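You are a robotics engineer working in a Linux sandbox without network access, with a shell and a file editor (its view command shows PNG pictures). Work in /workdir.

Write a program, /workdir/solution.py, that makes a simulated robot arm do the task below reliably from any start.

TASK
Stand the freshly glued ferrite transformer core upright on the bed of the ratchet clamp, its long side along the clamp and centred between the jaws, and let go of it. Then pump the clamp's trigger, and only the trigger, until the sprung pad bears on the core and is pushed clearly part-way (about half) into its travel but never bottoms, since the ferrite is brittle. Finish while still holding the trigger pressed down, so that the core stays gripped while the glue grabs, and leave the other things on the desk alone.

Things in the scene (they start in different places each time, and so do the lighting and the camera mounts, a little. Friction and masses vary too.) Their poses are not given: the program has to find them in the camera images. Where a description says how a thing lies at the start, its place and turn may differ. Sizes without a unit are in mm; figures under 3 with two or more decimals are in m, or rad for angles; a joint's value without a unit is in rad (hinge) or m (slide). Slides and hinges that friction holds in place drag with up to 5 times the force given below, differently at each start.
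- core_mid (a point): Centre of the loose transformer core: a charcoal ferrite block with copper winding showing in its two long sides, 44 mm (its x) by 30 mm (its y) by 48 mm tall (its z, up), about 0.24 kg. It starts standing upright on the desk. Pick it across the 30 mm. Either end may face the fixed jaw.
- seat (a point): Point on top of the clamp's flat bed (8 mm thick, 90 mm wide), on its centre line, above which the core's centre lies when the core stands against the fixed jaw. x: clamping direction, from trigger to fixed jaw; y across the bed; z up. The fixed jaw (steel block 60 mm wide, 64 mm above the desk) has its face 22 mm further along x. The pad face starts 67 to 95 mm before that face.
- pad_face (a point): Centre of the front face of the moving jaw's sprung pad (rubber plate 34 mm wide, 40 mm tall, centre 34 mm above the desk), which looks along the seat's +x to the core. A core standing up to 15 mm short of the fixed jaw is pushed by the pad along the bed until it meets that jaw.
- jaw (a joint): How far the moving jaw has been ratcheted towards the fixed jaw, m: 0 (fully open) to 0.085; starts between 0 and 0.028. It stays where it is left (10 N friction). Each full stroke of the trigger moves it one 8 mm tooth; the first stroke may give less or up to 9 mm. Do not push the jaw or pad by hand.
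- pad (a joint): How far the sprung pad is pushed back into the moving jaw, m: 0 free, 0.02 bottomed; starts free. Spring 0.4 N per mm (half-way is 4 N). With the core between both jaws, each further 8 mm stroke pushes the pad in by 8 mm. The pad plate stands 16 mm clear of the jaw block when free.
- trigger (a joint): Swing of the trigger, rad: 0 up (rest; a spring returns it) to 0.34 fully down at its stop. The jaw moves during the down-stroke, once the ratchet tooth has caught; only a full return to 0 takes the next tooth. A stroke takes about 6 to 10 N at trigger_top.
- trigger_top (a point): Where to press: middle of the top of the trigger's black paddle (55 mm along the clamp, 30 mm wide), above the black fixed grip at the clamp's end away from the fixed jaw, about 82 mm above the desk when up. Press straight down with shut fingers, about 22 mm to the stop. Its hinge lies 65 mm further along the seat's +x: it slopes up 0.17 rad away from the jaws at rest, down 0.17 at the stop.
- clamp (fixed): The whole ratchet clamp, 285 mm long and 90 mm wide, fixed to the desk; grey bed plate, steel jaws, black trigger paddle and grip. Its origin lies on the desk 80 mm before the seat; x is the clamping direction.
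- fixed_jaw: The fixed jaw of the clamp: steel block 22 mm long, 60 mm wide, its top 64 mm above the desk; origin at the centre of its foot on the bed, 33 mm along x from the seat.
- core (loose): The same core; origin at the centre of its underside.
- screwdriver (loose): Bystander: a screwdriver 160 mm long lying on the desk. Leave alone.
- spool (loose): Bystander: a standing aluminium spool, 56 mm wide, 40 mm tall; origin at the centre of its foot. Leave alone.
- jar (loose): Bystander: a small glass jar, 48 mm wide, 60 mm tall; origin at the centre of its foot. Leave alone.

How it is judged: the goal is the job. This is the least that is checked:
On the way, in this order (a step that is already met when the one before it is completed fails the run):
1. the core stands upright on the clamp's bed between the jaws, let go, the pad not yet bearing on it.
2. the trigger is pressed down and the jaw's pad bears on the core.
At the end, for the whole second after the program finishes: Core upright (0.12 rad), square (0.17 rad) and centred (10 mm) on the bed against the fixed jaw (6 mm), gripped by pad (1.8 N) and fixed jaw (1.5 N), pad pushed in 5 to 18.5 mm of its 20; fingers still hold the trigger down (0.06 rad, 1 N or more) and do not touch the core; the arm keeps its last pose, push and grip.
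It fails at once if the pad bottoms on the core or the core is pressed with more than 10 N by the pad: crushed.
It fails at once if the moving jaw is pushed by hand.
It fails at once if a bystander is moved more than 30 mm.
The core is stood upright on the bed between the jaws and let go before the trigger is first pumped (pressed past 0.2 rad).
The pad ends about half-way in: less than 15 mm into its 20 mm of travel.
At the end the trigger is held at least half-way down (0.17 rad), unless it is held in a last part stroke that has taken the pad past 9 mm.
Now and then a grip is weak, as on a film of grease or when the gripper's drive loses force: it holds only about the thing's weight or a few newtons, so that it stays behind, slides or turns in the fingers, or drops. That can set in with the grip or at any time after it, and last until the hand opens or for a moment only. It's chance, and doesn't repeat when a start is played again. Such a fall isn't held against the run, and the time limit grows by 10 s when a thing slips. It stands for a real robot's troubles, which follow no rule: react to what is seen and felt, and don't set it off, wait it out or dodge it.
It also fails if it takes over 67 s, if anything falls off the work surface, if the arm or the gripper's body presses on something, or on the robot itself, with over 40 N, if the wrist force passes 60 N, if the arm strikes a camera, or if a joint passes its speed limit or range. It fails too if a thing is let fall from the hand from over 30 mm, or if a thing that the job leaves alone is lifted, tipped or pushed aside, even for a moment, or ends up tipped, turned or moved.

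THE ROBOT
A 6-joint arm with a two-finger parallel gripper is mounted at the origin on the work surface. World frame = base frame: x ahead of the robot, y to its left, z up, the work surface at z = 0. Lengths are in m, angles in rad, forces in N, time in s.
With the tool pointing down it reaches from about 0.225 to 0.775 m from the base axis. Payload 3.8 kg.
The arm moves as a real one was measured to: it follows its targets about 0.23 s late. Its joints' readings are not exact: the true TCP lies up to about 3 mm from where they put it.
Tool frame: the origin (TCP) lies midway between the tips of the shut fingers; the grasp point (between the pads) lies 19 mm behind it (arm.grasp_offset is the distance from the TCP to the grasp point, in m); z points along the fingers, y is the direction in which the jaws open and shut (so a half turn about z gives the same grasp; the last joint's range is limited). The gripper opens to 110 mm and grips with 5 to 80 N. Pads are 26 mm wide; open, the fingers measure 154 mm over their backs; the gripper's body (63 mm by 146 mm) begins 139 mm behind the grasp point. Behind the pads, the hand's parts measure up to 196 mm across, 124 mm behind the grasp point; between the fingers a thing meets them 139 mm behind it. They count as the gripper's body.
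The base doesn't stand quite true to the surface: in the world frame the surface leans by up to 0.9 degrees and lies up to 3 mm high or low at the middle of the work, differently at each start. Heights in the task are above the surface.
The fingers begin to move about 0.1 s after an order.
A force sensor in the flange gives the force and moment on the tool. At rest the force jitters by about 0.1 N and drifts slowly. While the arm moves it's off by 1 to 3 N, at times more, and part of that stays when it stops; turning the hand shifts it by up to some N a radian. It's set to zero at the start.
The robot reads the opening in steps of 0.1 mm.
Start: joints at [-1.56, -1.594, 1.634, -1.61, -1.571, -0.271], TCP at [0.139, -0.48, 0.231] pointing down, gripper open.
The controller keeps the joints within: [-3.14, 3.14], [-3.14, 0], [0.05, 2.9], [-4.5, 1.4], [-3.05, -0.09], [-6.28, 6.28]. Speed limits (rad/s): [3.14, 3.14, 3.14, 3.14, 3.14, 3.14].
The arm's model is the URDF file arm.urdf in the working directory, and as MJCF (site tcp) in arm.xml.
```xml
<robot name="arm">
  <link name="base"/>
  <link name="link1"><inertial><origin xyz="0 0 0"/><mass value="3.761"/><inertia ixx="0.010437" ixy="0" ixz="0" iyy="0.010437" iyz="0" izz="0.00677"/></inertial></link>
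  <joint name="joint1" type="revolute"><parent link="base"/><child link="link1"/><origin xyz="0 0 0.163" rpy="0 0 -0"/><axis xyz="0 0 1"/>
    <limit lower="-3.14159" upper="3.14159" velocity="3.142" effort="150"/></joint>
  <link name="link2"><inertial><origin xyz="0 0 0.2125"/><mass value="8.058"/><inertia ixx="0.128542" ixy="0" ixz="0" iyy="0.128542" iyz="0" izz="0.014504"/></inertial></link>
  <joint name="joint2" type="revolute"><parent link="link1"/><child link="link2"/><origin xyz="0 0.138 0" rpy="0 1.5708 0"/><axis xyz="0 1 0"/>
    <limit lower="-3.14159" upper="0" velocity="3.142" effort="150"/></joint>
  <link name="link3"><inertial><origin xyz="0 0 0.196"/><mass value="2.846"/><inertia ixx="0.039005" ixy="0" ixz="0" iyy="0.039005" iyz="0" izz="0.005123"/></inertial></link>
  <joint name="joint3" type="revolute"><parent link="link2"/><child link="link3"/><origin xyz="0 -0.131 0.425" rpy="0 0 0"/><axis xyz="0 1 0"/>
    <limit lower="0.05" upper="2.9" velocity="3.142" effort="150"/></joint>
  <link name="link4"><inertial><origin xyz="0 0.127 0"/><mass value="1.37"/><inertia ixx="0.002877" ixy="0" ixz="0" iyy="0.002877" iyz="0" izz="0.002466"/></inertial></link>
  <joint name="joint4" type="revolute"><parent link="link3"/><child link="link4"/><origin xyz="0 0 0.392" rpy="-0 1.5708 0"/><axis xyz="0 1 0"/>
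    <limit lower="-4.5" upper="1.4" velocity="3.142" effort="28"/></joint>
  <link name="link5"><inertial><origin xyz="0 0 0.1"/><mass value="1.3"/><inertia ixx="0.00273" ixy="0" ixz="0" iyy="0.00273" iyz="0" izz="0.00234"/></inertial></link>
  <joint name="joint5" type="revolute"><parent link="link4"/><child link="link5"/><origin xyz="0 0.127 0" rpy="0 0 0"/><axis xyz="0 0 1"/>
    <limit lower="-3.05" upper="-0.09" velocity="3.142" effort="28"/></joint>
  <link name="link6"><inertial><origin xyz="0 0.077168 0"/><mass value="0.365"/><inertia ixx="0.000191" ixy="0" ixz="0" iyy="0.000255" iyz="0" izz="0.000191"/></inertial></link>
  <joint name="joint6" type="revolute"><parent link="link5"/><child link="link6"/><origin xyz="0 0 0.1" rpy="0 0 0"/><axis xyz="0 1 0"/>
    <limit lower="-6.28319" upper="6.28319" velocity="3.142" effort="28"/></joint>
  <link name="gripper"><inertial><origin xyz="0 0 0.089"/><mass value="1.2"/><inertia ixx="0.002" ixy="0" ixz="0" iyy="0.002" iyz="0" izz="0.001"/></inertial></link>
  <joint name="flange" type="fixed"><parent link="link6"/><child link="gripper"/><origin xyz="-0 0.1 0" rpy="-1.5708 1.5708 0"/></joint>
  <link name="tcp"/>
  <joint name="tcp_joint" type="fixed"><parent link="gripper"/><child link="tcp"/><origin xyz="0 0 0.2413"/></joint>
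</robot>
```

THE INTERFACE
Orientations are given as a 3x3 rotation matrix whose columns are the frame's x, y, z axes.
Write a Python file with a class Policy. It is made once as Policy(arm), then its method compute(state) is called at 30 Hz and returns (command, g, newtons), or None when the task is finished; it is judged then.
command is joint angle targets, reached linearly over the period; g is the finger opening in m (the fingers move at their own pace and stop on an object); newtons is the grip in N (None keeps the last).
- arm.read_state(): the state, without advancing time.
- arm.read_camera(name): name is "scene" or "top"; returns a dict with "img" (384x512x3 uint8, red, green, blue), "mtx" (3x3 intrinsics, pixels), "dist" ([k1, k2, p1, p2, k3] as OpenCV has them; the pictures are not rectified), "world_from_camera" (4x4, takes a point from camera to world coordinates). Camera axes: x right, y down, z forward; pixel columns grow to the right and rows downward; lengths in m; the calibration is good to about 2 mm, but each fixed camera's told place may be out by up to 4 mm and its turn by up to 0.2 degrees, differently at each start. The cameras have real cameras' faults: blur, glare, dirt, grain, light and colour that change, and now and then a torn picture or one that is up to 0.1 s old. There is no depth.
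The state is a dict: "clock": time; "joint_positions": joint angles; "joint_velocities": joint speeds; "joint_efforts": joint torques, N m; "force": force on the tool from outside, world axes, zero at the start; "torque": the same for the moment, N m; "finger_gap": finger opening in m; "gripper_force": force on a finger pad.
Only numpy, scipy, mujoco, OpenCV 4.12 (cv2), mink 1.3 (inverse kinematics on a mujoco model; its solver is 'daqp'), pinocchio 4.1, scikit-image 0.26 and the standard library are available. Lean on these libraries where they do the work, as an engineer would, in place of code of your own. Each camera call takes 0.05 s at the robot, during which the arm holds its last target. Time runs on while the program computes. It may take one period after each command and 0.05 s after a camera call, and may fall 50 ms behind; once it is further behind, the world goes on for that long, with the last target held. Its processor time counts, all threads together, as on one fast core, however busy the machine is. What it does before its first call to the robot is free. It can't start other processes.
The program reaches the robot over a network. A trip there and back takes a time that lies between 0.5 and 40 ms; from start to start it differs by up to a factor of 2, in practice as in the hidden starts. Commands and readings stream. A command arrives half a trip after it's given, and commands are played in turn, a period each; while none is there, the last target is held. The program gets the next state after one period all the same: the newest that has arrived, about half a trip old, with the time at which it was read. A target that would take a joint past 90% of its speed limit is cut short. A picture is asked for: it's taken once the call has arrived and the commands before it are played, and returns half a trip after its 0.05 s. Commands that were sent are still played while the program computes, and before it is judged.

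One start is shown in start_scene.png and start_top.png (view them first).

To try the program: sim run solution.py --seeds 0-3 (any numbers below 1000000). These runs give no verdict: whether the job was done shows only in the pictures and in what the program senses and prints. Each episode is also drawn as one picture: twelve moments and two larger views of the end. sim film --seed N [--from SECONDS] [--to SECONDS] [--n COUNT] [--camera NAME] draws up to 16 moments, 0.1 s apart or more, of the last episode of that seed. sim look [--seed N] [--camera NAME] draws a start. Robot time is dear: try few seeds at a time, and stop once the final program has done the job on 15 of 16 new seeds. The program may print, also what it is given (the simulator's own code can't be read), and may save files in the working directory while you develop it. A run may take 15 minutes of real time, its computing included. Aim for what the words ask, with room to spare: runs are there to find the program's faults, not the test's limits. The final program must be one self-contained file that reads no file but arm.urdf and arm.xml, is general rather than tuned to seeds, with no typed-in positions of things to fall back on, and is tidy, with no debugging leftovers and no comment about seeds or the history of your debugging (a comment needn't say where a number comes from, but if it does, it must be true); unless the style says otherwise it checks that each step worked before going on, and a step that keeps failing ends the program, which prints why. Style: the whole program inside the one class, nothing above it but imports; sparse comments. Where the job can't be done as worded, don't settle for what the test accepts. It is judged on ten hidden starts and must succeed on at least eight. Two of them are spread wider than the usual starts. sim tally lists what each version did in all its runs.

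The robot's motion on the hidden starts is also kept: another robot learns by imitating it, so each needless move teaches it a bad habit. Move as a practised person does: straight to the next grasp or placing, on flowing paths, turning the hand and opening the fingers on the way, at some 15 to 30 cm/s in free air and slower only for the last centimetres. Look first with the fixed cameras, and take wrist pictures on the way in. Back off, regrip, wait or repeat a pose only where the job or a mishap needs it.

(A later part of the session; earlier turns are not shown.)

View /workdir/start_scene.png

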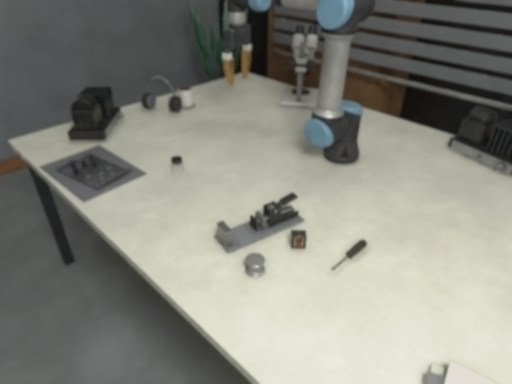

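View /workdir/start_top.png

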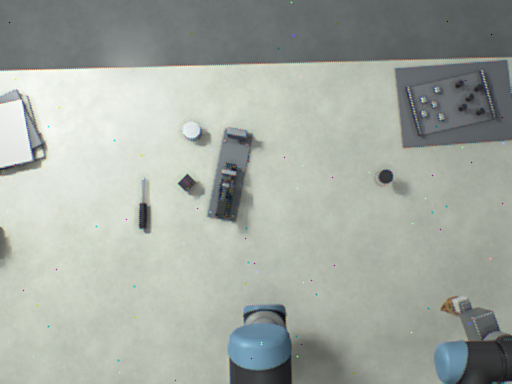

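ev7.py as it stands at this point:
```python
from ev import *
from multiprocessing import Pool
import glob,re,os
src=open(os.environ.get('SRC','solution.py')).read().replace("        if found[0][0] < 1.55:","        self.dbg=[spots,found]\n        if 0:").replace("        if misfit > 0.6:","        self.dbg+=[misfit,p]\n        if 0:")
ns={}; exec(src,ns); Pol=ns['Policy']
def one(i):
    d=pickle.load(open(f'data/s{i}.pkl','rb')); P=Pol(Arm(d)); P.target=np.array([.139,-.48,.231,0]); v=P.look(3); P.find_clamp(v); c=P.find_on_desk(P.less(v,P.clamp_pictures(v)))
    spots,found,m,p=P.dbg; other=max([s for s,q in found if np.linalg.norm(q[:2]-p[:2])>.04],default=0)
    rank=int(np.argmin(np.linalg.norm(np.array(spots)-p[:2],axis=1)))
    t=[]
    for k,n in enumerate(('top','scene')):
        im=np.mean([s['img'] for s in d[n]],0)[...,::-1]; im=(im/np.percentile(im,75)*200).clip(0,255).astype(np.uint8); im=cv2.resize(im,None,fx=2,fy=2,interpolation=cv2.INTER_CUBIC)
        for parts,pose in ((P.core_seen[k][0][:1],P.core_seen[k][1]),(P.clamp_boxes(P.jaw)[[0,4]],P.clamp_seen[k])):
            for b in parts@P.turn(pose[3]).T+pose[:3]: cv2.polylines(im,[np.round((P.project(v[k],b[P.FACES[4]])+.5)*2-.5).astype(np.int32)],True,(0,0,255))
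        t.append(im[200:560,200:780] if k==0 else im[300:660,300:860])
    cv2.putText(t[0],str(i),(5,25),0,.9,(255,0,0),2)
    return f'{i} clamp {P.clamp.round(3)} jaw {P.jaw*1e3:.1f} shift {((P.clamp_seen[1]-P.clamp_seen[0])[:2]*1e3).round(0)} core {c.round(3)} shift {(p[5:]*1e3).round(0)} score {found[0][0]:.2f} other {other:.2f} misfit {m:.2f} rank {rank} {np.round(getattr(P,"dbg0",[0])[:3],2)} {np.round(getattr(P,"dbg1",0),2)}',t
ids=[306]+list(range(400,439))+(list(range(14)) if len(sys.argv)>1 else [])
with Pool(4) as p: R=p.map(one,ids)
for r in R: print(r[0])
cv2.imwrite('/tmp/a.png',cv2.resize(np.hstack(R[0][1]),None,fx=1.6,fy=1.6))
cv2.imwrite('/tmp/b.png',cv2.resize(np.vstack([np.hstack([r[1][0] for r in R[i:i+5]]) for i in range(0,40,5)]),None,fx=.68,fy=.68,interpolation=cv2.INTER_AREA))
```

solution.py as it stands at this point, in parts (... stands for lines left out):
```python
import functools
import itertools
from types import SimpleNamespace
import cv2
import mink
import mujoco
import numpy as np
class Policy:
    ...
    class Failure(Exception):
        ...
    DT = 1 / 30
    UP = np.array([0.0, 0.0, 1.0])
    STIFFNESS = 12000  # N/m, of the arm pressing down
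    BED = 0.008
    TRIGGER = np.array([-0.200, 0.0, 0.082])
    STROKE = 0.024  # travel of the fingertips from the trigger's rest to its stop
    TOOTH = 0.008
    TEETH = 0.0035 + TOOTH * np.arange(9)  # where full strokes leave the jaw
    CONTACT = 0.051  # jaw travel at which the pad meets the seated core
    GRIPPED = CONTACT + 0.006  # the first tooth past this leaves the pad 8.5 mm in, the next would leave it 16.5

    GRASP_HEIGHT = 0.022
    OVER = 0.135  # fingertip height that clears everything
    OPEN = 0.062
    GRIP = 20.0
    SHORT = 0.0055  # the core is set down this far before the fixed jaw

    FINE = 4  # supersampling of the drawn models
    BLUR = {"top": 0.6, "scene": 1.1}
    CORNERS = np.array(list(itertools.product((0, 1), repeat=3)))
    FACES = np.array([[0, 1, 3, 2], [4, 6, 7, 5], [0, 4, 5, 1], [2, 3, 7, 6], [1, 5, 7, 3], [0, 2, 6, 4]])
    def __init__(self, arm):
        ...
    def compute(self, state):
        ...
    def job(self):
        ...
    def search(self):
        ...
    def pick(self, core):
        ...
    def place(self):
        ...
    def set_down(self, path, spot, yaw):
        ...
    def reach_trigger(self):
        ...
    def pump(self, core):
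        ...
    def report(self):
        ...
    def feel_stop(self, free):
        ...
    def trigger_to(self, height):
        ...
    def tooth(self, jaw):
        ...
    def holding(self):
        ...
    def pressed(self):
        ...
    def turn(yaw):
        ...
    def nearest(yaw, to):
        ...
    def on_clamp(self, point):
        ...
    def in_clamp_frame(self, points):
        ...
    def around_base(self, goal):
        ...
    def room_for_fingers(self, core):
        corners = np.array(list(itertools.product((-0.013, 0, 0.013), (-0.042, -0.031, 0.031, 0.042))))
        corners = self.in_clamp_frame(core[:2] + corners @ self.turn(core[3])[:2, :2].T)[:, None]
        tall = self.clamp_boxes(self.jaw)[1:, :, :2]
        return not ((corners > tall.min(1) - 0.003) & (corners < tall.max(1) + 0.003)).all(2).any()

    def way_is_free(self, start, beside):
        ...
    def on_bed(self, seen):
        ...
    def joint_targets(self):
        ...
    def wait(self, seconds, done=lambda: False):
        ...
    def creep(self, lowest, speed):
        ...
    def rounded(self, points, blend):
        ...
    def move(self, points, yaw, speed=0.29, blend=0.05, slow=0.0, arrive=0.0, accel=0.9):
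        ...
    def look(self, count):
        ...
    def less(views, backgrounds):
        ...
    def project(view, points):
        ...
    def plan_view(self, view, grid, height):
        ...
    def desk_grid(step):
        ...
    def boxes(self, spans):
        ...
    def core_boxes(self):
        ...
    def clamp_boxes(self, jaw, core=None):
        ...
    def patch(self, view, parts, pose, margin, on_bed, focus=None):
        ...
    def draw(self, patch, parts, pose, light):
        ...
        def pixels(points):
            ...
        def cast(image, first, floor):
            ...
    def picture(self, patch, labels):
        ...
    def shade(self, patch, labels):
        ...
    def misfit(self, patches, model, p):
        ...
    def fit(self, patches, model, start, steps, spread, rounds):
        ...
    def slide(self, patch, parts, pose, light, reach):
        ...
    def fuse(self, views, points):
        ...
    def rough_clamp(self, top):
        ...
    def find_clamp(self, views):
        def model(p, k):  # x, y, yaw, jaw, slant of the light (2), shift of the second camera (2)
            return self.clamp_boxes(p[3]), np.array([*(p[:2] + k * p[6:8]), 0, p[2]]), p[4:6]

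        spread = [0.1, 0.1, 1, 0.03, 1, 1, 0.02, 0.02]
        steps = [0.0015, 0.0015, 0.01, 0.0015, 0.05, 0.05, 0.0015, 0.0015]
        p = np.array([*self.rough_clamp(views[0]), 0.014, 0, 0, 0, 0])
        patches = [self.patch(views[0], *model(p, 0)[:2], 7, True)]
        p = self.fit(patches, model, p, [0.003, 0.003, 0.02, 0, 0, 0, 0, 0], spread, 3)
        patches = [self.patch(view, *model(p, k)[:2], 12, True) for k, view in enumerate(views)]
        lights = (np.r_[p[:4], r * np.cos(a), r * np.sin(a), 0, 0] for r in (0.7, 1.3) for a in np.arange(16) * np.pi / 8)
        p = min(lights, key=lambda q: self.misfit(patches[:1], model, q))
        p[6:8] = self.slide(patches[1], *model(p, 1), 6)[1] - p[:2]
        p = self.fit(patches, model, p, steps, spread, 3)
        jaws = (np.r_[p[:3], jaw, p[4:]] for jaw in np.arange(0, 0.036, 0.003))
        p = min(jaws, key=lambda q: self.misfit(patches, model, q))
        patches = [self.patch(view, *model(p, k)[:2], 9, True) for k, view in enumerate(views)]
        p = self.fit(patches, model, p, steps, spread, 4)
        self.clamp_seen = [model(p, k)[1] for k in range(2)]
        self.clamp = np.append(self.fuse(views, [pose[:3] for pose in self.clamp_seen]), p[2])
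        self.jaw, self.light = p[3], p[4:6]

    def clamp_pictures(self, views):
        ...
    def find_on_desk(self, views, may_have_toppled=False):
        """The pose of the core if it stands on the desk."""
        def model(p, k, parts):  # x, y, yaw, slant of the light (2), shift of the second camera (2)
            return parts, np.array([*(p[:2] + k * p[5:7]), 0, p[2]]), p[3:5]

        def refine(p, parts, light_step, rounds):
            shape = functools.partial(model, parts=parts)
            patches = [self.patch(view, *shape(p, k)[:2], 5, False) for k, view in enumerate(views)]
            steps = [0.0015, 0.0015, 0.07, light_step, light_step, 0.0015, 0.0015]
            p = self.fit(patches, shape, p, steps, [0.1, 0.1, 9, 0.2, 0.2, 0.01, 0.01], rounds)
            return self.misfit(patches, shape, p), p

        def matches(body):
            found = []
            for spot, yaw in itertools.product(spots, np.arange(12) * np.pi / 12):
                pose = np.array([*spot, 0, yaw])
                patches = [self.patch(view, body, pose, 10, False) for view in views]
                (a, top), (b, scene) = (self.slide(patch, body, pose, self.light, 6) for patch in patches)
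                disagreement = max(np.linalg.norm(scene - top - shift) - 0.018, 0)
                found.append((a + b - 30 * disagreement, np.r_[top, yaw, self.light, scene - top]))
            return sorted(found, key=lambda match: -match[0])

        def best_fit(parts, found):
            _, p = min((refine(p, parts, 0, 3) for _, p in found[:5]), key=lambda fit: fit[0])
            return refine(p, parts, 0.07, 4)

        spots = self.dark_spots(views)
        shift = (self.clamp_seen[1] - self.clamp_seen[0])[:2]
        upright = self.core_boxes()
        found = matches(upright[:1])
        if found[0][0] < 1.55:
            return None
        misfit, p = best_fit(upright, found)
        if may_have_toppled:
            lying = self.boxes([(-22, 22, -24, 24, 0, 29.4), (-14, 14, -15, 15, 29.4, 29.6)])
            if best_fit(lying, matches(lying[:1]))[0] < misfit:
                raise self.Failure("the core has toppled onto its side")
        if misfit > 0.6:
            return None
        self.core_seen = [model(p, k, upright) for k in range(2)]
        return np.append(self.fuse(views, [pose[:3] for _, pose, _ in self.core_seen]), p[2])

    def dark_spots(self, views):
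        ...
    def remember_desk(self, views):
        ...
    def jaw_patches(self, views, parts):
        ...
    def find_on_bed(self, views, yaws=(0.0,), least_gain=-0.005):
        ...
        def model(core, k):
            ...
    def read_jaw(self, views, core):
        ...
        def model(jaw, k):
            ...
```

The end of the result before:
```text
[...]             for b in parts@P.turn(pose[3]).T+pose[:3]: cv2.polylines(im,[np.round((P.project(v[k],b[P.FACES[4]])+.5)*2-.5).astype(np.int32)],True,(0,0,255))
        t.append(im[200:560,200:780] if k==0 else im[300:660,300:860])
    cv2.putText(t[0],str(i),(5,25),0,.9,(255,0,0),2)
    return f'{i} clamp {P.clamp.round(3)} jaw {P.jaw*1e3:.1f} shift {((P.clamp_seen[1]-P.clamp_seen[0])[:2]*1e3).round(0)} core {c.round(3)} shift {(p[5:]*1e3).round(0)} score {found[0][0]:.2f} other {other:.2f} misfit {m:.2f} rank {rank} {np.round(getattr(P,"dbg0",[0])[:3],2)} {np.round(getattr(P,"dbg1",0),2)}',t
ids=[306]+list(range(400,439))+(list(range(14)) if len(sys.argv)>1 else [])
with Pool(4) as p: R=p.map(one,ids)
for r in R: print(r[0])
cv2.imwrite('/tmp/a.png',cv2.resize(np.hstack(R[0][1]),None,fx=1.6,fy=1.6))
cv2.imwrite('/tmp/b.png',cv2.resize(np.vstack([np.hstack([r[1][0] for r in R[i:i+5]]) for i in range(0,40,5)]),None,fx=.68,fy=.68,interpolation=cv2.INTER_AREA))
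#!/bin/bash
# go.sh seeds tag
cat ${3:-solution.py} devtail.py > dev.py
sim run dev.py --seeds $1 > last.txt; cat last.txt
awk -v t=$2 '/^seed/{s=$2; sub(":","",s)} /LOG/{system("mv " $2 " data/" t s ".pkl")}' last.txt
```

```bash
cd /workdir && sed -n 312,495p try.py; cat devtail.py; cat ev.py
```

```text
        down = mink.SO3.from_matrix(self.turn(self.target[3]) @ np.diag([1.0, -1.0, -1.0]))
        self.task.set_target(mink.SE3.from_rotation_and_translation(down, self.target[:3]))
        for _ in range(2):
            self.planned.integrate_inplace(mink.solve_ik(self.planned, [self.task], 1.0, "daqp", 1e-8), 1.0)
        return self.planned.q.copy()

    def wait(self, seconds, done=lambda: False):
        for _ in range(round(seconds / self.DT)):
            if done():
                return
            yield

    def creep(self, lowest, speed):
        while self.target[2] > lowest:
            self.target[2] -= speed * self.DT
            yield

    def rounded(self, points, blend):
        """The polyline from the present target through the points with its corners rounded, and its arc length."""
        points = np.array([self.target[:3], *points])
        t = np.linspace(0, 1, 40)[:, None]
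        path = [points[:1]]
        for k, reach in enumerate(np.broadcast_to(blend, len(points) - 2), 1):
            a, b = points[k - 1] - points[k], points[k + 1] - points[k]
            a *= min(0.8 if k == 1 else 0.5, reach / (np.linalg.norm(a) + 1e-9))
            b *= min(0.8 if k == len(points) - 2 else 0.5, reach / (np.linalg.norm(b) + 1e-9))
            path.append(points[k] + a * (1 - t) ** 2 + b * t**2)
        path = np.vstack([*path, points[-1:]])
        along = np.append(0, np.cumsum(np.linalg.norm(np.diff(path, axis=0), axis=1)))
        s = np.linspace(0, along[-1], 300)
        return np.column_stack([np.interp(s, along, axis) for axis in path.T]), s

    def move(self, points, yaw, speed=0.29, blend=0.05, slow=0.0, arrive=0.0, accel=0.9):
        """One flowing move; the hand turns on the way, and the last `slow` metres are taken gently."""
        path, s = self.rounded(points, blend)
        ds = max(s[1], 1e-7)
        phase = np.clip(s / max(s[-1] - 0.12, 0.6 * s[-1], 1e-7), 0, 1)
        yaws = self.target[3] + (yaw - self.target[3]) * phase**2 * (3 - 2 * phase)
        bend = np.linalg.norm(np.gradient(np.gradient(path, ds, axis=0), ds, axis=0), axis=1)
        v = np.minimum(speed, np.sqrt(accel / (bend + 1e-6)))
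        v = np.minimum(v, 1.8 / (np.abs(np.gradient(yaws, ds)) + 1e-6))
        v = np.where(s > s[-1] - slow, np.minimum(v, 0.07), v)
        v[[0, -1]] = 0, arrive
        v = np.sqrt((v**2 + 2 * accel * np.abs(s[:, None] - s)).min(axis=1))
        times = np.append(0, np.cumsum(2 * ds / (v[1:] + v[:-1] + 1e-4)))
        poses = np.column_stack([path, yaws])
        for t in np.arange(self.DT, times[-1] + self.DT, self.DT):
            self.target = np.array([np.interp(t, times, axis) for axis in poses.T])
            yield

    # ---------- pictures ----------

    def look(self, count):
        """Per camera, the brightness relative to the bare desk, as the median of a few pictures."""
        views = []
        for name in ("scene", "top"):
            frames = []
            for _ in range(count):
                shot = self.arm.read_camera(name)
                grey = cv2.transform(shot["img"].astype(np.float32), np.float32([[0.25, 0.5, 0.25]]))
                small = cv2.resize(cv2.medianBlur(grey, 3), None, fx=0.25, fy=0.25, interpolation=cv2.INTER_AREA)
                desk = cv2.GaussianBlur(cv2.morphologyEx(small, cv2.MORPH_CLOSE, np.ones((1, 25))), (0, 0), 1)
                frames.append(grey / np.maximum(cv2.resize(desk, grey.shape[::-1]), 8))
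            grey = cv2.undistort(np.median(frames, axis=0), shot["mtx"], shot["dist"])
            pose = shot["world_from_camera"]
            matrix = shot["mtx"] @ np.linalg.inv(pose)[:3]
            views.append(SimpleNamespace(name=name, grey=grey, eye=pose[:3, 3], matrix=matrix))
        return views[::-1]

    @staticmethod
    def less(views, backgrounds):
        """The views with what is already accounted for divided out."""
        return [SimpleNamespace(**{**vars(view), "grey": np.minimum(view.grey / known.clip(0.1), 1.1)})
                for view, known in zip(views, backgrounds)]

    @staticmethod
    def project(view, points):
        h = points @ view.matrix[:, :3].T + view.matrix[:, 3]
        return h[..., :2] / h[..., 2:]

    def plan_view(self, view, grid, height):
        pixels = self.project(view, np.dstack([grid, np.full(grid.shape[:2], height)]))
        return cv2.remap(view.grey, pixels.astype(np.float32), None, cv2.INTER_LINEAR, borderValue=1.0)

    @staticmethod
    def desk_grid(step):
        return np.dstack(np.meshgrid(np.arange(0, 0.95, step), np.arange(-0.65, 0.65, step), indexing="ij"))

    # ---------- box models, drawn with their shadows and fitted to the pictures ----------

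    def boxes(self, spans):
        """Corners in m of boxes given as (x0, x1, y0, y1, z0, z1) in mm."""
        spans = np.array(spans, float) / 1000
        return spans[:, None, ::2] + self.CORNERS * (spans[:, None, 1::2] - spans[:, None, ::2])

    def core_boxes(self):
        """The block, the band over its top, and the winding between its flanges on both sides."""
        sides = [(*x, *y, 7, 41) for x in ((-15, -8), (8, 15), (-8, 8)) for y in ((15, 15.2), (-15.2, -15))]
        return self.boxes([(-22, 22, -15, 15, 0, 47.4), (-2.5, 2.5, -14, 14, 47.4, 47.6), *sides])

    def clamp_boxes(self, jaw, core=None):
        """Bed, fixed jaw, pad, spring, jaw block, rack, housing, grip, pawl, trigger; the core at (x, y, yaw) if given."""
        j = 1000 * jaw - 75
        pad = min(j, -22.5)
        parts = self.boxes([
            (-236, 49, -45, 45, 0, 8), (22, 44, -30, 30, 8, 64),
            (pad - 5.5, pad, -17, 17, 14, 54), (j - 20.3, pad - 5.5, -16, 16, 28, 40),
            (j - 33.1, j - 20.3, -20.6, 20.6, 8, 59), (j - 151, j - 33.1, -7.6, 7.6, 32, 40),
            (-158.6, -114.2, 11, 19, 8, 74), (-158.6, -114.2, -19, -11, 8, 74),
            (-227, -158.6, -21, 21, 8, 29), (-141, -129.5, -10, 10, 61, 73),
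            (-226, -172, -15, 15, 74.5, 80.5), (-172, -141, -6, 6, 74.5, 80.5)])
        parts[-2:, :, 2] -= 0.17 * (parts[-2:, :, 0] - self.TRIGGER[0])
        if core is None:
            return parts
        return np.vstack([parts, self.core_boxes() @ self.turn(core[2]).T + [*core[:2], self.BED]])

    def patch(self, view, parts, pose, margin, on_bed, focus=None):
        """The piece of a picture around a model, less the robot's wrist, and the faces seen in it, back to front."""
        outline = (parts if focus is None else focus).reshape(-1, 3)
        pixels = self.project(view, outline @ self.turn(pose[3]).T + pose[:3])
        size = np.array(view.grey.shape[::-1])
        lo = np.clip(np.floor(pixels.min(0)) - margin, 0, size - 24).astype(int)
        hi = np.clip(np.ceil(pixels.max(0)) + margin, lo + 24, size).astype(int)
        grey = view.grey[lo[1]:hi[1], lo[0]:hi[0]]
        mask = np.zeros(grey.shape, np.uint8)
        hull = cv2.convexHull((pixels - lo).round().astype(np.int32))
        cv2.fillConvexPoly(mask, hull, 1)
        cv2.polylines(mask, [hull], True, 1, 2 * margin - 2)
        if focus is not None:
            wrist = self.project(view, self.target[:3] + 0.38 * self.UP) - lo
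            cv2.circle(mask, wrist.astype(int).tolist(), 23, 0, -1)

        eye = (view.eye - pose[:3]) @ self.turn(pose[3])
        low, high = parts.min(1), parts.max(1)
        beyond = low[None] >= high[:, None] - 1e-5
        hidden_by = (beyond & (eye > low)).any(2) | (beyond.transpose(1, 0, 2) & (eye < high)).any(2)
        hidden_by &= ~hidden_by.T
        left, order = list(range(len(parts))), []
        while left:
            order.append(left.pop(hidden_by[np.ix_(left, left)].sum(0).argmin()))
        faces = (8 * np.array(order)[:, None, None] + self.FACES).reshape(-1, 4)
        a, b, c = parts.reshape(-1, 3)[faces.T[:3]]
        faces = faces[(np.cross(b - a, c - b) * (eye - a)).sum(1) > 0]
        bed_faces = (faces[:, 0] < 8).sum() if on_bed else None
        return SimpleNamespace(view=view, lo=lo, grey=grey, mask=mask > 0, faces=faces, bed_faces=bed_faces,
                               weight=np.float32(1), shades=np.float32([1, 0.65] + [0.4] * 254))

    def draw(self, patch, parts, pose, light):
        """Label image: 0 desk, 1 shadow on the desk, 2 shadow on the bed, then the faces."""
        def pixels(points):
            return np.round(((self.project(patch.view, points) - patch.lo + 0.5) * self.FINE - 0.5) * 16).astype(np.int32)

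        def cast(image, first, floor):
            for corners in pixels(world[first:] + (parts[first:, :, 2:] - floor) * [*light, -1]):
                cv2.fillConvexPoly(image, cv2.convexHull(corners), 1, 8, 4)
            return image

        world = parts @ self.turn(pose[3]).T + pose[:3]
        labels = cast(np.zeros(np.multiply(patch.grey.shape, self.FINE), np.uint8), 0, 0.0)
        for k, quad in enumerate(pixels(world.reshape(-1, 3))[patch.faces]):
            if k == patch.bed_faces:
                labels[(cast(np.zeros_like(labels), 1, self.BED) > 0) & (labels == k + 2)] = 2
            cv2.fillConvexPoly(labels, quad, k + 3, 8, 4)
        return labels

    def picture(self, patch, labels):
        image = cv2.resize(cv2.LUT(labels, patch.shades), patch.grey.shape[::-1], interpolation=cv2.INTER_AREA)
        return cv2.GaussianBlur(image, (0, 0), self.BLUR[patch.view.name])

    def shade(self, patch, labels):
        """Gives each label the shade that best explains the picture, and returns what is left over."""
        (h, w), n = patch.grey.shape, len(patch.faces) + 3
        cell = (np.arange(h * self.FINE) // self.FINE * w)[:, None] + np.arange(w * self.FINE) // self.FINE
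        cover = np.bincount((cell * n + labels).ravel(), minlength=h * w * n).reshape(h, w, n).astype(np.float32)
        cover = cv2.GaussianBlur(cover, (0, 0), self.BLUR[patch.view.name])[patch.mask] / self.FINE**2
        weighted, seen = cover.T * patch.weight, patch.grey[patch.mask]
        usual = np.array([1, 0.65] + [0.35] * (n - 2))
        patch.shades[:n] = np.linalg.solve(weighted @ cover + 0.05 * np.eye(n), weighted @ seen + 0.05 * usual)
        return cover @ patch.shades[:n] - seen

    def misfit(self, patches, model, p):
        errors = [self.shade(patch, self.draw(patch, *model(p, k))) for k, patch in enumerate(patches)]
        return np.log1p((np.concatenate(errors) / 0.08) ** 2).mean()



import pickle, time
class _Arm:
    def __init__(s, arm, log): s.a, s.log = arm, log; s.grasp_offset = arm.grasp_offset
    def read_state(s): return s.a.read_state()
    def read_camera(s, n):
        c = s.a.read_camera(n); s.log['shots'].append((len(s.log['steps']), n, c)); return c
_Base = Policy
class Policy(_Base):
    def __init__(s, arm):
        s.log = dict(shots=[], steps=[], notes=[])
        super().__init__(_Arm(arm, s.log))
    def compute(s, st):
        try:
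            r = super().compute(st)
        except Exception:
            import traceback; print(traceback.format_exc()); r = None
        s.log['steps'].append(np.r_[st['clock'], s.target, s.hand, st['force'], st['torque'], st['finger_gap'], st['gripper_force'], s.gap])
        if r is None:
            s.log['attrs'] = {k: v for k, v in vars(s).items() if isinstance(v, (np.ndarray, float, int))}
            f = f'data/run_{time.time_ns()}.pkl'; pickle.dump(s.log, open(f, 'wb')); print('LOG', f)
        return r
from off import *
from plot import L,plot
import cv2
np.set_printoptions(suppress=True,linewidth=200)
def looks(n):
    d,a=L(n); out=[]
    for i in sorted({s[0] for s in d['shots']}):
        out.append(({c:[s[2] for s in d['shots'] if s[0]==i and s[1]==c] for c in ('top','scene')},a[min(i,len(a)-1),5:9]))
    return out
TR=dict(a2=[9.5,None,None,9.5]+list(11.5+8*np.arange(7)),a3=[0,None,None,0]+list(3.5+8*np.arange(8)),c4=[19.5,19.5]+list(27.5+8*np.arange(5)),c5=[15.5,15.5]+list(19.5+8*np.arange(6)),c6=[17.3,17.3]+list(19.5+8*np.arange(6)))
if __name__=='__main__':
  rows=[];pl=[]
  for n,tr in TR.items():
    ls=looks(n); P=Policy(Arm(ls[0][0])); P.find_clamp(P.look(3)); ser=[[],[]]
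    for (d,h),j in zip(ls,tr):
        if j is None or (n[0]=='a' and d is ls[0][0]): continue
        P.arm=Arm(d); vs=P.look(1)
        def model(p,k):
            b=P.clamp_boxes(p[0])
            if n[0]=='a': b=np.vstack([b,P.core_boxes()@P.turn(p[3]).T+[p[1],p[2],.008]])
            else: b[2:4,:,0]+=max(0,p[0]-.051)*np.array([[1]*8,[0]*4+[1]*4])
            return b,P.clamp_seen[k],P.light
        p=[(j-2.2)/1e3,-.008 if j<50 else 0,0,0]
        pts=[P.patch(v,*model(p,k)[:2],4,True) for k,v in enumerate(vs)]
        if n[0]=='a':
            p,m=P.fit(pts,model,p,[0,.0015,.0015,.07],[1,1,1,1],8); print(n,j,(p*1e3).round(1),m)
            if j in(9.5,0,51.5,59.5): rows.append(ims(P,vs,model,p,True,4))
        ds=np.arange(-20,20.1,1)
        for k,q in enumerate(pts):
            q.weight=1
            c=np.array([np.log1p((P.shade(q,P.draw(q,*model(np.r_[(j+x)/1e3,p[1:]],k)))/.08)**2).sum() for x in ds]); ser[k].append((ds,c-c.min()))
    pl.append(np.hstack([plot(s,900,250,n,(0,150)) for s in ser]))
  cv2.imwrite('/tmp/p.png',np.vstack(pl)); show(rows,'/tmp/a.png',3,1)
```

```bash
cd /workdir && python3 - <<'E'
s=open('try.py').read()
def R(a,b):
    global s
    assert s.count(a)==1,a
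    s=s.replace(a,b)
R("        self.dbg0 = sorted([f[0] for f in found])[::-1]\n","")
R("        if score < 1.2:","        if score < 1.0:")
R("""        found = matches(upright[:1])
        handles = matches(self.boxes([(-38, 38, -10, 10, 0, 19)]))
        self.dbg1 = [max([s for s, q in f if np.linalg.norm(q[:2] - spot) < .035], default=0) for spot in spots[:3] for f in (found, handles)]
        if found[0][0] < 1.55:
            return None
""","""        handles = matches(self.boxes([(-38, 38, -10, 10, 0, 19)]))  # the screwdriver's is as dark as the core
        found = [(score, p) for score, p in matches(upright[:1])
                 if not any(rival > score + 0.3 * (score < 0) and np.linalg.norm(q[:2] - p[:2]) < 0.035 for rival, q in handles)]
        if not found or found[0][0] < (1.55 if may_have_toppled else 1.35):
            return None
""".replace(" + 0.3 * (score < 0)",""))
R("        if misfit > 0.6:","        if misfit > (0.65 if may_have_toppled else 0.9):")
R("[0.003, 0.003, 0.02, 0, 0, 0, 0, 0], spread, 3)","[0.003, 0.003, 0.02, 0, 0, 0, 0, 0], spread, 6)")
R("p = self.fit(patches, model, p, steps, spread, 3)","p = self.fit(patches, model, p, steps, spread, 4)")
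R("""9, True) for k, view in enumerate(views)]
        p = self.fit(patches, model, p, steps, spread, 4)""","""9, True) for k, view in enumerate(views)]
        p = self.fit(patches, model, p, steps, spread, 5)""")
R("OPEN = 0.062","OPEN = 0.056")
R("(-0.042, -0.031, 0.031, 0.042)","(-0.039, -0.028, 0.028, 0.039)")
open('try2.py','w').write(s)
e=open('ev7.py').read()
e=e.replace('.replace("        if found[0][0] < 1.55:","        self.dbg=[spots,found]\\n        if 0:").replace("        if misfit > 0.6:",','.replace("        if not found or found[0][0] < (1.55 if may_have_toppled else 1.35):","        self.dbg=[spots,found]\\n        if 0:").replace("        if misfit > (0.65 if may_have_toppled else 0.9):",')
open('ev8.py','w').write(e)
E
export OMP_NUM_THREADS=1 OPENBLAS_NUM_THREADS=1; SRC=try2.py python3 ev8.py all > n.txt; cp /tmp/b.png /tmp/b2.png; SRC=solution.py python3 ev7.py all > o.txt; paste -d'\n' n.txt o.txt | cut -c1-175
```

```text
306 clamp [ 0.686 -0.027 -0.     0.287] jaw 5.6 shift [3. 0.] core [0.611 0.178 0.    2.595] shift [ 0. -4.] score 1.64 other 0.00 misfit 0.60 rank 0 [0] 0
306 clamp [ 0.686 -0.027 -0.     0.287] jaw 5.6 shift [3. 1.] core [0.611 0.178 0.    2.594] shift [ 0. -4.] score 1.64 other 1.54 misfit 0.60 rank 0 [0] 0
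400 clamp [ 0.663  0.02   0.    -0.093] jaw 2.7 shift [-6.  1.] core [0.512 0.228 0.    0.784] shift [-6. -0.] score 1.96 other 1.39 misfit 0.16 rank 0 [0] 0
400 clamp [ 0.663  0.02   0.    -0.092] jaw 2.7 shift [-6.  2.] core [0.512 0.228 0.    0.783] shift [-6. -0.] score 1.96 other 1.39 misfit 0.15 rank 0 [0] 0
401 clamp [ 0.667 -0.087 -0.001  0.289] jaw 17.8 shift [6. 7.] core [ 0.487  0.323 -0.     0.473] shift [ 1. -0.] score 1.93 other 1.53 misfit 0.16 rank 1 [0] 0
401 clamp [ 0.667 -0.087 -0.001  0.289] jaw 17.9 shift [6. 7.] core [ 0.487  0.323 -0.     0.472] shift [ 1. -0.] score 1.93 other 1.53 misfit 0.16 rank 1 [0] 0
402 clamp [ 0.656 -0.03   0.    -0.146] jaw 20.2 shift [-0. -7.] core [0.484 0.284 0.    0.504] shift [ 3. -6.] score 1.93 other 1.46 misfit 0.20 rank 0 [0] 0
402 clamp [ 0.656 -0.031  0.    -0.144] jaw 20.1 shift [-0. -6.] core [0.484 0.284 0.    0.505] shift [ 2. -6.] score 1.93 other 1.49 misfit 0.20 rank 0 [0] 0
403 clamp [ 0.679  0.064 -0.     0.321] jaw 20.6 shift [-0.  5.] core [ 0.565  0.312 -0.     1.479] shift [1. 3.] score 1.94 other 1.34 misfit 0.23 rank 0 [0] 0
403 clamp [ 0.679  0.064 -0.     0.321] jaw 20.7 shift [-0.  5.] core [ 0.565  0.312 -0.     1.482] shift [1. 4.] score 1.94 other 1.43 misfit 0.22 rank 0 [0] 0
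404 clamp [ 0.628 -0.074 -0.002  0.045] jaw 9.1 shift [15. 11.] core [ 0.541  0.1   -0.001  1.634] shift [14.  6.] score 1.95 other 1.47 misfit 0.16 rank 0 [0] 0
404 clamp [ 0.628 -0.075 -0.002  0.043] jaw 8.8 shift [15. 11.] core [ 0.541  0.1   -0.001  1.635] shift [14.  6.] score 1.95 other 1.51 misfit 0.16 rank 0 [0] 0
405 clamp [ 0.664 -0.07  -0.001  0.304] jaw -2.6 shift [ 6. 10.] core [ 0.615  0.309 -0.     2.243] shift [-0.  4.] score 1.86 other 1.51 misfit 0.22 rank 1 [0] 0
405 clamp [ 0.667 -0.068 -0.     0.305] jaw 2.1 shift [-1.  7.] core [ 0.615  0.309 -0.     2.243] shift [0. 4.] score 1.88 other 1.55 misfit 0.21 rank 1 [0] 0
406 clamp [ 0.625 -0.132 -0.     0.   ] jaw 9.8 shift [-1.  9.] core [ 0.649  0.166 -0.     1.537] shift [1. 7.] score 1.93 other 1.26 misfit 0.18 rank 0 [0] 0
406 clamp [ 0.625 -0.132 -0.    -0.   ] jaw 9.7 shift [-1.  9.] core [ 0.649  0.166 -0.     1.537] shift [1. 7.] score 1.93 other 1.49 misfit 0.18 rank 0 [0] 0
407 clamp [ 0.622 -0.075 -0.    -0.002] jaw 0.3 shift [-1.  2.] core [ 0.518  0.266 -0.     1.443] shift [1. 1.] score 1.94 other 0.96 misfit 0.20 rank 1 [0] 0
407 clamp [ 0.622 -0.075 -0.    -0.003] jaw 0.2 shift [-1.  1.] core [ 0.518  0.266 -0.     1.444] shift [1. 1.] score 1.94 other 1.53 misfit 0.20 rank 1 [0] 0
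408 clamp [ 0.586 -0.25  -0.001 -0.382] jaw 5.6 shift [ 4. 18.] core [ 0.385  0.345 -0.001  1.912] shift [-2. 12.] score 1.94 other 1.50 misfit 0.22 rank 0 [0] 0
408 clamp [ 0.585 -0.25  -0.001 -0.382] jaw 5.5 shift [ 4. 18.] core [ 0.385  0.345 -0.001  1.913] shift [-2. 12.] score 1.94 other 1.50 misfit 0.22 rank 0 [0] 0
409 clamp [ 0.621 -0.068 -0.001  0.299] jaw 6.1 shift [12.  6.] core [ 0.458  0.193 -0.001  0.111] shift [13.  4.] score 1.94 other 1.39 misfit 0.13 rank 0 [0] 0
409 clamp [ 0.621 -0.068 -0.001  0.299] jaw 6.0 shift [12.  6.] core [ 0.458  0.193 -0.001  0.112] shift [13.  4.] score 1.94 other 1.40 misfit 0.13 rank 0 [0] 0
410 clamp [ 0.662  0.049  0.001 -0.036] jaw 19.3 shift [ -3. -12.] core [0.525 0.285 0.001 1.834] shift [ -5. -13.] score 1.96 other 0.00 misfit 0.13 rank 1 [0] 0
410 clamp [ 0.662  0.049  0.001 -0.036] jaw 19.3 shift [ -3. -12.] core [0.525 0.285 0.001 1.833] shift [ -5. -13.] score 1.96 other 1.42 misfit 0.13 rank 1 [0] 0
411 clamp [ 0.668 -0.011 -0.     0.193] jaw 16.2 shift [3. 1.] core [ 0.482  0.095 -0.     2.182] shift [ 4. -1.] score 1.91 other 0.00 misfit 0.12 rank 0 [0] 0
411 clamp [ 0.479 -0.055 -0.001 -2.939] jaw 35.6 shift [20.  4.] core [ 0.482  0.095 -0.     2.176] shift [ 4. -1.] score 1.82 other 1.58 misfit 0.16 rank 0 [0] 0
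412 clamp [ 0.641 -0.039 -0.    -0.301] jaw 8.8 shift [7. 1.] core [0.435 0.214 0.    1.786] shift [ 1. -3.] score 1.92 other 0.00 misfit 0.18 rank 2 [0] 0
412 clamp [ 0.641 -0.04  -0.001 -0.301] jaw 8.9 shift [7. 1.] core [0.435 0.214 0.    1.789] shift [ 1. -3.] score 1.92 other 1.54 misfit 0.17 rank 2 [0] 0
413 clamp [ 0.642 -0.154 -0.    -0.333] jaw 12.5 shift [ 4. -1.] core [0.577 0.272 0.    0.982] shift [-2. -4.] score 1.94 other 1.58 misfit 0.16 rank 0 [0] 0
413 clamp [ 0.642 -0.154 -0.    -0.333] jaw 12.3 shift [ 3. -1.] core [0.577 0.272 0.    0.981] shift [-2. -4.] score 1.94 other 1.58 misfit 0.16 rank 0 [0] 0
414 clamp [ 0.614 -0.206 -0.     0.021] jaw 8.4 shift [-0.  5.] core [ 0.412  0.157 -0.     1.593] shift [1. 2.] score 1.92 other 0.97 misfit 0.19 rank 0 [0] 0
414 clamp [ 0.614 -0.206 -0.     0.022] jaw 8.5 shift [-0.  5.] core [ 0.412  0.157 -0.     1.593] shift [1. 2.] score 1.92 other 1.46 misfit 0.20 rank 0 [0] 0
415 clamp [ 0.583 -0.173 -0.     0.04 ] jaw 7.9 shift [-0.  3.] core [0.611 0.26  0.    1.32 ] shift [-4.  1.] score 1.95 other 1.52 misfit 0.22 rank 0 [0] 0
415 clamp [ 0.583 -0.173 -0.     0.04 ] jaw 7.9 shift [-0.  3.] core [0.611 0.26  0.    1.316] shift [-4.  1.] score 1.95 other 1.52 misfit 0.21 rank 0 [0] 0
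416 clamp [ 0.62  -0.123 -0.001  0.079] jaw 11.1 shift [8. 0.] core [ 0.516  0.187 -0.     0.321] shift [ 7. -1.] score 1.94 other 1.30 misfit 0.15 rank 0 [0] 0
416 clamp [ 0.62  -0.124 -0.001  0.081] jaw 11.0 shift [8. 1.] core [ 0.516  0.187 -0.     0.32 ] shift [ 7. -1.] score 1.94 other 1.46 misfit 0.15 rank 0 [0] 0
417 clamp [ 0.634 -0.087  0.001 -0.077] jaw 19.0 shift [-4. -6.] core [0.525 0.133 0.    2.232] shift [-0. -4.] score 1.93 other 0.00 misfit 0.15 rank 0 [0] 0
417 clamp [ 0.634 -0.088  0.001 -0.077] jaw 18.9 shift [-4. -5.] core [0.525 0.133 0.    2.233] shift [-0. -4.] score 1.93 other 1.47 misfit 0.15 rank 0 [0] 0
418 clamp [ 0.621  0.032 -0.001 -0.162] jaw 26.9 shift [7. 1.] core [ 0.604  0.239 -0.     2.78 ] shift [ 6. -0.] score 1.93 other 1.37 misfit 0.24 rank 0 [0] 0
418 clamp [ 0.621  0.032 -0.001 -0.161] jaw 27.0 shift [7. 2.] core [ 0.604  0.239 -0.     2.784] shift [6. 0.] score 1.93 other 1.49 misfit 0.24 rank 0 [0] 0
419 clamp [ 0.671 -0.107 -0.    -0.27 ] jaw 11.0 shift [-2.  6.] core [0.461 0.254 0.    0.527] shift [-3.  2.] score 1.94 other 1.36 misfit 0.18 rank 0 [0] 0
419 clamp [ 0.671 -0.107 -0.    -0.268] jaw 11.1 shift [-2.  6.] core [0.461 0.254 0.    0.526] shift [-3.  2.] score 1.94 other 1.48 misfit 0.18 rank 0 [0] 0
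420 clamp [ 0.632  0.011 -0.001 -0.069] jaw 27.2 shift [6. 7.] core [ 0.469  0.308 -0.001  2.071] shift [12.  7.] score 1.95 other 1.50 misfit 0.26 rank 1 [0] 0
420 clamp [ 0.632  0.011 -0.001 -0.068] jaw 27.2 shift [6. 7.] core [ 0.469  0.308 -0.001  2.07 ] shift [12.  7.] score 1.95 other 1.50 misfit 0.26 rank 1 [0] 0
421 clamp [ 0.594 -0.235 -0.001  0.27 ] jaw 2.1 shift [5. 7.] core [ 0.54   0.227 -0.     1.795] shift [2. 3.] score 1.95 other 1.59 misfit 0.17 rank 0 [0] 0
421 clamp [ 0.594 -0.235 -0.001  0.271] jaw 2.2 shift [5. 6.] core [ 0.54   0.227 -0.     1.794] shift [2. 3.] score 1.95 other 1.59 misfit 0.17 rank 0 [0] 0
422 clamp [ 0.628  0.041 -0.001 -0.202] jaw 27.7 shift [10.  8.] core [ 0.439  0.275 -0.001  2.513] shift [14.  9.] score 1.92 other 0.90 misfit 0.19 rank 1 [0] 0
422 clamp [ 0.628  0.041 -0.001 -0.202] jaw 27.7 shift [10.  8.] core [ 0.439  0.275 -0.001  2.511] shift [14.  8.] score 1.92 other 1.56 misfit 0.20 rank 1 [0] 0
423 clamp [ 0.597 -0.151 -0.     0.032] jaw 15.0 shift [1. 5.] core [ 0.527  0.216 -0.     2.887] shift [-1.  2.] score 1.95 other 1.38 misfit 0.15 rank 0 [0] 0
423 clamp [ 0.597 -0.151 -0.     0.032] jaw 15.0 shift [1. 5.] core [ 0.527  0.216 -0.     2.889] shift [-1.  2.] score 1.95 other 1.49 misfit 0.15 rank 0 [0] 0
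424 clamp [ 0.654 -0.156 -0.     0.238] jaw 11.2 shift [-2.  8.] core [0.543 0.209 0.    1.785] shift [-3.  3.] score 1.94 other 0.69 misfit 0.20 rank 0 [0] 0
424 clamp [ 0.654 -0.157 -0.     0.237] jaw 11.3 shift [-2.  8.] core [0.543 0.209 0.    1.788] shift [-3.  3.] score 1.94 other 1.48 misfit 0.20 rank 0 [0] 0
425 clamp [ 0.635 -0.143  0.     0.186] jaw 6.7 shift [-3.  1.] core [0.585 0.09  0.    1.921] shift [-4.  1.] score 1.94 other 1.54 misfit 0.17 rank 0 [0] 0
425 clamp [ 0.635 -0.143  0.     0.186] jaw 6.6 shift [-3.  1.] core [0.585 0.09  0.    1.922] shift [-4.  1.] score 1.94 other 1.54 misfit 0.17 rank 0 [0] 0
426 clamp [ 0.566 -0.229 -0.001 -0.114] jaw 17.7 shift [2. 8.] core [ 0.518  0.321 -0.001  2.543] shift [ 5. 10.] score 1.95 other 1.09 misfit 0.18 rank 1 [0] 0
426 clamp [ 0.566 -0.229 -0.001 -0.114] jaw 17.7 shift [2. 8.] core [ 0.518  0.321 -0.001  2.538] shift [5. 9.] score 1.95 other 1.43 misfit 0.18 rank 1 [0] 0
427 clamp [ 0.647  0.061 -0.     0.144] jaw 2.6 shift [5. 0.] core [ 0.552  0.162 -0.     0.085] shift [ 5. -1.] score 1.93 other 0.00 misfit 0.18 rank 0 [0] 0
427 clamp [ 0.647  0.061 -0.     0.144] jaw 3.0 shift [ 5. -0.] core [ 0.552  0.162 -0.     0.081] shift [ 4. -1.] score 1.92 other 1.46 misfit 0.18 rank 0 [0] 0
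428 clamp [ 0.619 -0.081 -0.001 -0.145] jaw 24.1 shift [13.  8.] core [ 0.462  0.127 -0.001  2.828] shift [13.  6.] score 1.93 other 1.41 misfit 0.15 rank 0 [0] 0
428 clamp [ 0.619 -0.081 -0.001 -0.14 ] jaw 24.0 shift [13.  8.] core [ 0.462  0.127 -0.001  2.834] shift [13.  6.] score 1.92 other 1.45 misfit 0.15 rank 0 [0] 0
429 clamp [ 0.529 -0.234  0.001  0.327] jaw 20.4 shift [-5. -7.] core [0.58  0.169 0.    0.711] shift [ 3. -4.] score 1.92 other 1.37 misfit 0.20 rank 0 [0] 0
429 clamp [ 0.529 -0.234  0.001  0.329] jaw 20.4 shift [-5. -7.] core [0.58  0.169 0.    0.711] shift [ 3. -4.] score 1.92 other 1.37 misfit 0.20 rank 0 [0] 0
430 clamp [ 0.646  0.039 -0.001  0.231] jaw 21.1 shift [4. 5.] core [ 0.431  0.214 -0.001  2.724] shift [5. 5.] score 1.92 other 1.33 misfit 0.22 rank 1 [0] 0
430 clamp [ 0.646  0.039 -0.001  0.231] jaw 21.6 shift [4. 5.] core [ 0.431  0.214 -0.001  2.726] shift [5. 5.] score 1.92 other 1.49 misfit 0.22 rank 1 [0] 0
431 clamp [ 0.684 -0.057 -0.001  0.055] jaw 24.2 shift [8. 4.] core [ 0.343  0.36  -0.001  0.429] shift [10.  4.] score 1.92 other 0.00 misfit 0.19 rank 1 [0] 0
431 clamp [ 0.684 -0.058 -0.001  0.056] jaw 24.1 shift [8. 4.] core [ 0.343  0.36  -0.001  0.429] shift [10.  4.] score 1.92 other 1.49 misfit 0.18 rank 1 [0] 0
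432 clamp [ 0.601 -0.138 -0.002  0.213] jaw 24.8 shift [17.  9.] core [ 0.493  0.151 -0.001  1.57 ] shift [14.  1.] score 1.93 other 1.01 misfit 0.17 rank 0 [0] 0
432 clamp [ 0.601 -0.138 -0.002  0.212] jaw 24.7 shift [18.  9.] core [ 0.493  0.151 -0.001  1.57 ] shift [15.  1.] score 1.92 other 1.42 misfit 0.17 rank 0 [0] 0
433 clamp [ 0.662  0.007 -0.     0.241] jaw 26.1 shift [ 3. -0.] core [ 0.475  0.085 -0.     1.403] shift [ 4. -3.] score 1.93 other 1.62 misfit 0.09 rank 1 [0] 0
433 clamp [ 0.662  0.007 -0.     0.239] jaw 25.8 shift [3. 0.] core [ 0.475  0.085 -0.     1.402] shift [ 4. -3.] score 1.92 other 1.62 misfit 0.09 rank 1 [0] 0
434 clamp [ 0.68  -0.049 -0.    -0.008] jaw 26.6 shift [-1.  8.] core [0.467 0.272 0.    1.517] shift [-4.  3.] score 1.95 other 1.09 misfit 0.21 rank 1 [0] 0
434 clamp [ 0.68  -0.049 -0.    -0.009] jaw 26.7 shift [-2.  7.] core [0.467 0.272 0.    1.518] shift [-4.  3.] score 1.95 other 1.49 misfit 0.21 rank 1 [0] 0
435 clamp [ 0.648 -0.194  0.001  0.001] jaw 24.4 shift [-8. -4.] core [0.544 0.283 0.    0.811] shift [-5. -1.] score 1.95 other 0.00 misfit 0.14 rank 0 [0] 0
435 clamp [ 0.647 -0.193  0.001  0.002] jaw 24.4 shift [-8. -4.] core [0.544 0.283 0.    0.812] shift [-5. -1.] score 1.95 other 1.45 misfit 0.14 rank 0 [0] 0
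436 clamp [ 0.654 -0.178 -0.     0.328] jaw 22.2 shift [0. 6.] core [0.457 0.202 0.    0.835] shift [-3. -1.] score 1.95 other 0.00 misfit 0.14 rank 1 [0] 0
436 clamp [ 0.655 -0.179 -0.     0.328] jaw 22.4 shift [1. 5.] core [0.457 0.202 0.    0.838] shift [-3. -2.] score 1.95 other 1.55 misfit 0.15 rank 1 [0] 0
437 clamp [ 0.667 -0.129 -0.001  0.344] jaw 13.7 shift [7. 8.] core [ 0.544  0.175 -0.001  2.24 ] shift [5. 4.] score 1.94 other 1.51 misfit 0.22 rank 0 [0] 0
437 clamp [ 0.213 -0.128  0.003 -0.959] jaw -2.7 shift [-55.  -9.] core [ 0.544  0.175 -0.001  2.253] shift [5. 4.] score 0.61 other 0.23 misfit 0.24 rank 0 [0] 0
438 clamp [ 0.631 -0.091  0.     0.283] jaw 23.8 shift [-6.  1.] core [0.67  0.181 0.    2.932] shift [-4.  0.] score 1.94 other 1.21 misfit 0.20 rank 0 [0] 0
438 clamp [ 0.631 -0.091  0.     0.283] jaw 24.0 shift [-6.  1.] core [0.67  0.18  0.    2.931] shift [-4.  0.] score 1.94 other 1.25 misfit 0.20 rank 0 [0] 0
0 clamp [ 0.601 -0.18  -0.    -0.377] jaw 0.9 shift [ 2. -1.] core [0.563 0.305 0.001 2.811] shift [-5. -4.] score 1.93 other 0.00 misfit 0.16 rank 0 [0] 0
0 clamp [ 0.6   -0.181 -0.    -0.379] jaw 0.8 shift [ 2. -0.] core [0.563 0.305 0.001 2.807] shift [-5. -4.] score 1.93 other 1.39 misfit 0.16 rank 0 [0] 0
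1 clamp [ 0.675  0.09  -0.001  0.365] jaw 23.1 shift [12.  3.] core [ 0.479  0.162 -0.001  0.74 ] shift [11. -0.] score 1.95 other 1.30 misfit 0.16 rank 1 [0] 0
1 clamp [ 0.675  0.09  -0.001  0.365] jaw 22.8 shift [11.  3.] core [ 0.479  0.162 -0.001  0.74 ] shift [11. -0.] score 1.95 other 1.68 misfit 0.16 rank 1 [0] 0
2 clamp [ 0.678 -0.08  -0.    -0.323] jaw 9.5 shift [-0.  4.] core [0.494 0.29  0.    0.125] shift [-6.  1.] score 1.92 other 1.37 misfit 0.14 rank 0 [0] 0
2 clamp [ 0.678 -0.08  -0.    -0.322] jaw 9.4 shift [-1.  4.] core [0.494 0.29  0.    0.122] shift [-6.  1.] score 1.92 other 1.45 misfit 0.14 rank 0 [0] 0
3 clamp [ 0.608 -0.155 -0.001  0.07 ] jaw -0.7 shift [ 7. 12.] core [ 0.329  0.26  -0.001  2.05 ] shift [9. 8.] score 1.93 other 1.52 misfit 0.15 rank 0 [0] 0
3 clamp [ 0.608 -0.156 -0.001  0.075] jaw -0.7 shift [ 7. 12.] core [ 0.329  0.26  -0.001  2.05 ] shift [9. 8.] score 1.93 other 1.52 misfit 0.15 rank 0 [0] 0
4 clamp [ 0.649 -0.192  0.001 -0.326] jaw 19.8 shift [-5. -7.] core [0.499 0.318 0.001 1.914] shift [-7. -4.] score 1.76 other 1.03 misfit 0.26 rank 0 [0] 0
4 clamp [ 0.649 -0.192  0.001 -0.325] jaw 19.9 shift [-5. -6.] core [0.5   0.318 0.001 1.914] shift [-7. -4.] score 1.76 other 1.34 misfit 0.26 rank 0 [0] 0
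5 clamp [ 0.644 -0.125 -0.    -0.17 ] jaw 15.2 shift [6. 0.] core [0.531 0.295 0.    2.688] shift [-1. -4.] score 1.93 other 0.00 misfit 0.18 rank 1 [0] 0
5 clamp [ 0.644 -0.125 -0.    -0.17 ] jaw 15.2 shift [ 6. -0.] core [0.532 0.295 0.    2.687] shift [-1. -4.] score 1.92 other 1.46 misfit 0.18 rank 1 [0] 0
6 clamp [ 0.63  -0.048  0.    -0.091] jaw 17.7 shift [ 1. -3.] core [0.534 0.251 0.    1.834] shift [-0. -2.] score 1.90 other 1.53 misfit 0.23 rank 1 [0] 0
6 clamp [ 0.63  -0.048  0.    -0.091] jaw 17.7 shift [ 1. -3.] core [0.534 0.251 0.    1.835] shift [-0. -2.] score 1.90 other 1.53 misfit 0.23 rank 1 [0] 0
7 clamp [ 0.652 -0.039 -0.    -0.213] jaw 6.1 shift [-2.  3.] core [0.454 0.356 0.    1.432] shift [-6.  1.] score 1.91 other 1.46 misfit 0.23 rank 0 [0] 0
7 clamp [ 0.652 -0.039 -0.    -0.213] jaw 6.0 shift [-2.  3.] core [0.455 0.356 0.    1.433] shift [-6.  1.] score 1.91 other 1.50 misfit 0.22 rank 0 [0] 0
8 clamp [ 0.666 -0.055 -0.001  0.234] jaw 26.3 shift [7. 4.] core [ 0.51   0.234 -0.001  2.736] shift [9. 3.] score 1.95 other 1.33 misfit 0.19 rank 1 [0] 0
8 clamp [ 0.666 -0.055 -0.001  0.234] jaw 26.5 shift [7. 4.] core [ 0.51   0.234 -0.001  2.739] shift [9. 3.] score 1.95 other 1.50 misfit 0.19 rank 1 [0] 0
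9 clamp [ 0.656 -0.05  -0.     0.227] jaw 7.9 shift [-1.  5.] core [ 0.568  0.277 -0.     0.085] shift [-1.  4.] score 1.89 other 0.00 misfit 0.23 rank 0 [0] 0
9 clamp [ 0.656 -0.05  -0.     0.227] jaw 8.0 shift [-1.  5.] core [ 0.568  0.277 -0.     0.082] shift [-1.  4.] score 1.89 other 1.48 misfit 0.23 rank 0 [0] 0
10 clamp [ 0.575 -0.264 -0.001 -0.271] jaw 6.1 shift [7. 4.] core [ 0.437  0.211 -0.     2.67 ] shift [3. 0.] score 1.95 other 1.47 misfit 0.17 rank 1 [0] 0
10 clamp [ 0.575 -0.264 -0.001 -0.272] jaw 6.1 shift [8. 4.] core [ 0.437  0.211 -0.     2.678] shift [ 3. -0.] score 1.95 other 1.49 misfit 0.20 rank 1 [0] 0
11 clamp [ 0.618 -0.084 -0.001 -0.373] jaw 26.4 shift [12.  0.] core [ 0.382  0.333 -0.001  1.952] shift [12.  1.] score 1.92 other 1.24 misfit 0.18 rank 0 [0] 0
11 clamp [ 0.618 -0.084 -0.001 -0.373] jaw 26.5 shift [12.  1.] core [ 0.382  0.333 -0.001  1.954] shift [12.  1.] score 1.92 other 1.46 misfit 0.18 rank 0 [0] 0
12 clamp [ 0.661 -0.049 -0.001 -0.258] jaw 17.9 shift [6. 3.] core [ 0.562  0.174 -0.     0.71 ] shift [ 5. -3.] score 1.93 other 0.00 misfit 0.17 rank 1 [0] 0
12 clamp [ 0.66  -0.05  -0.001 -0.248] jaw 17.8 shift [7. 4.] core [ 0.562  0.174 -0.     0.714] shift [ 6. -2.] score 1.93 other 1.59 misfit 0.18 rank 1 [0] 0
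13 clamp [ 0.674 -0.029  0.001 -0.187] jaw 6.8 shift [-7. -2.] core [0.465 0.38  0.001 0.174] shift [-9. -4.] score 1.84 other 0.00 misfit 0.22 rank 1 [0] 0
13 clamp [ 0.674 -0.029  0.001 -0.187] jaw 6.7 shift [-7. -2.] core [0.465 0.38  0.001 0.175] shift [-9. -4.] score 1.85 other 1.44 misfit 0.22 rank 1 [0] 0
```

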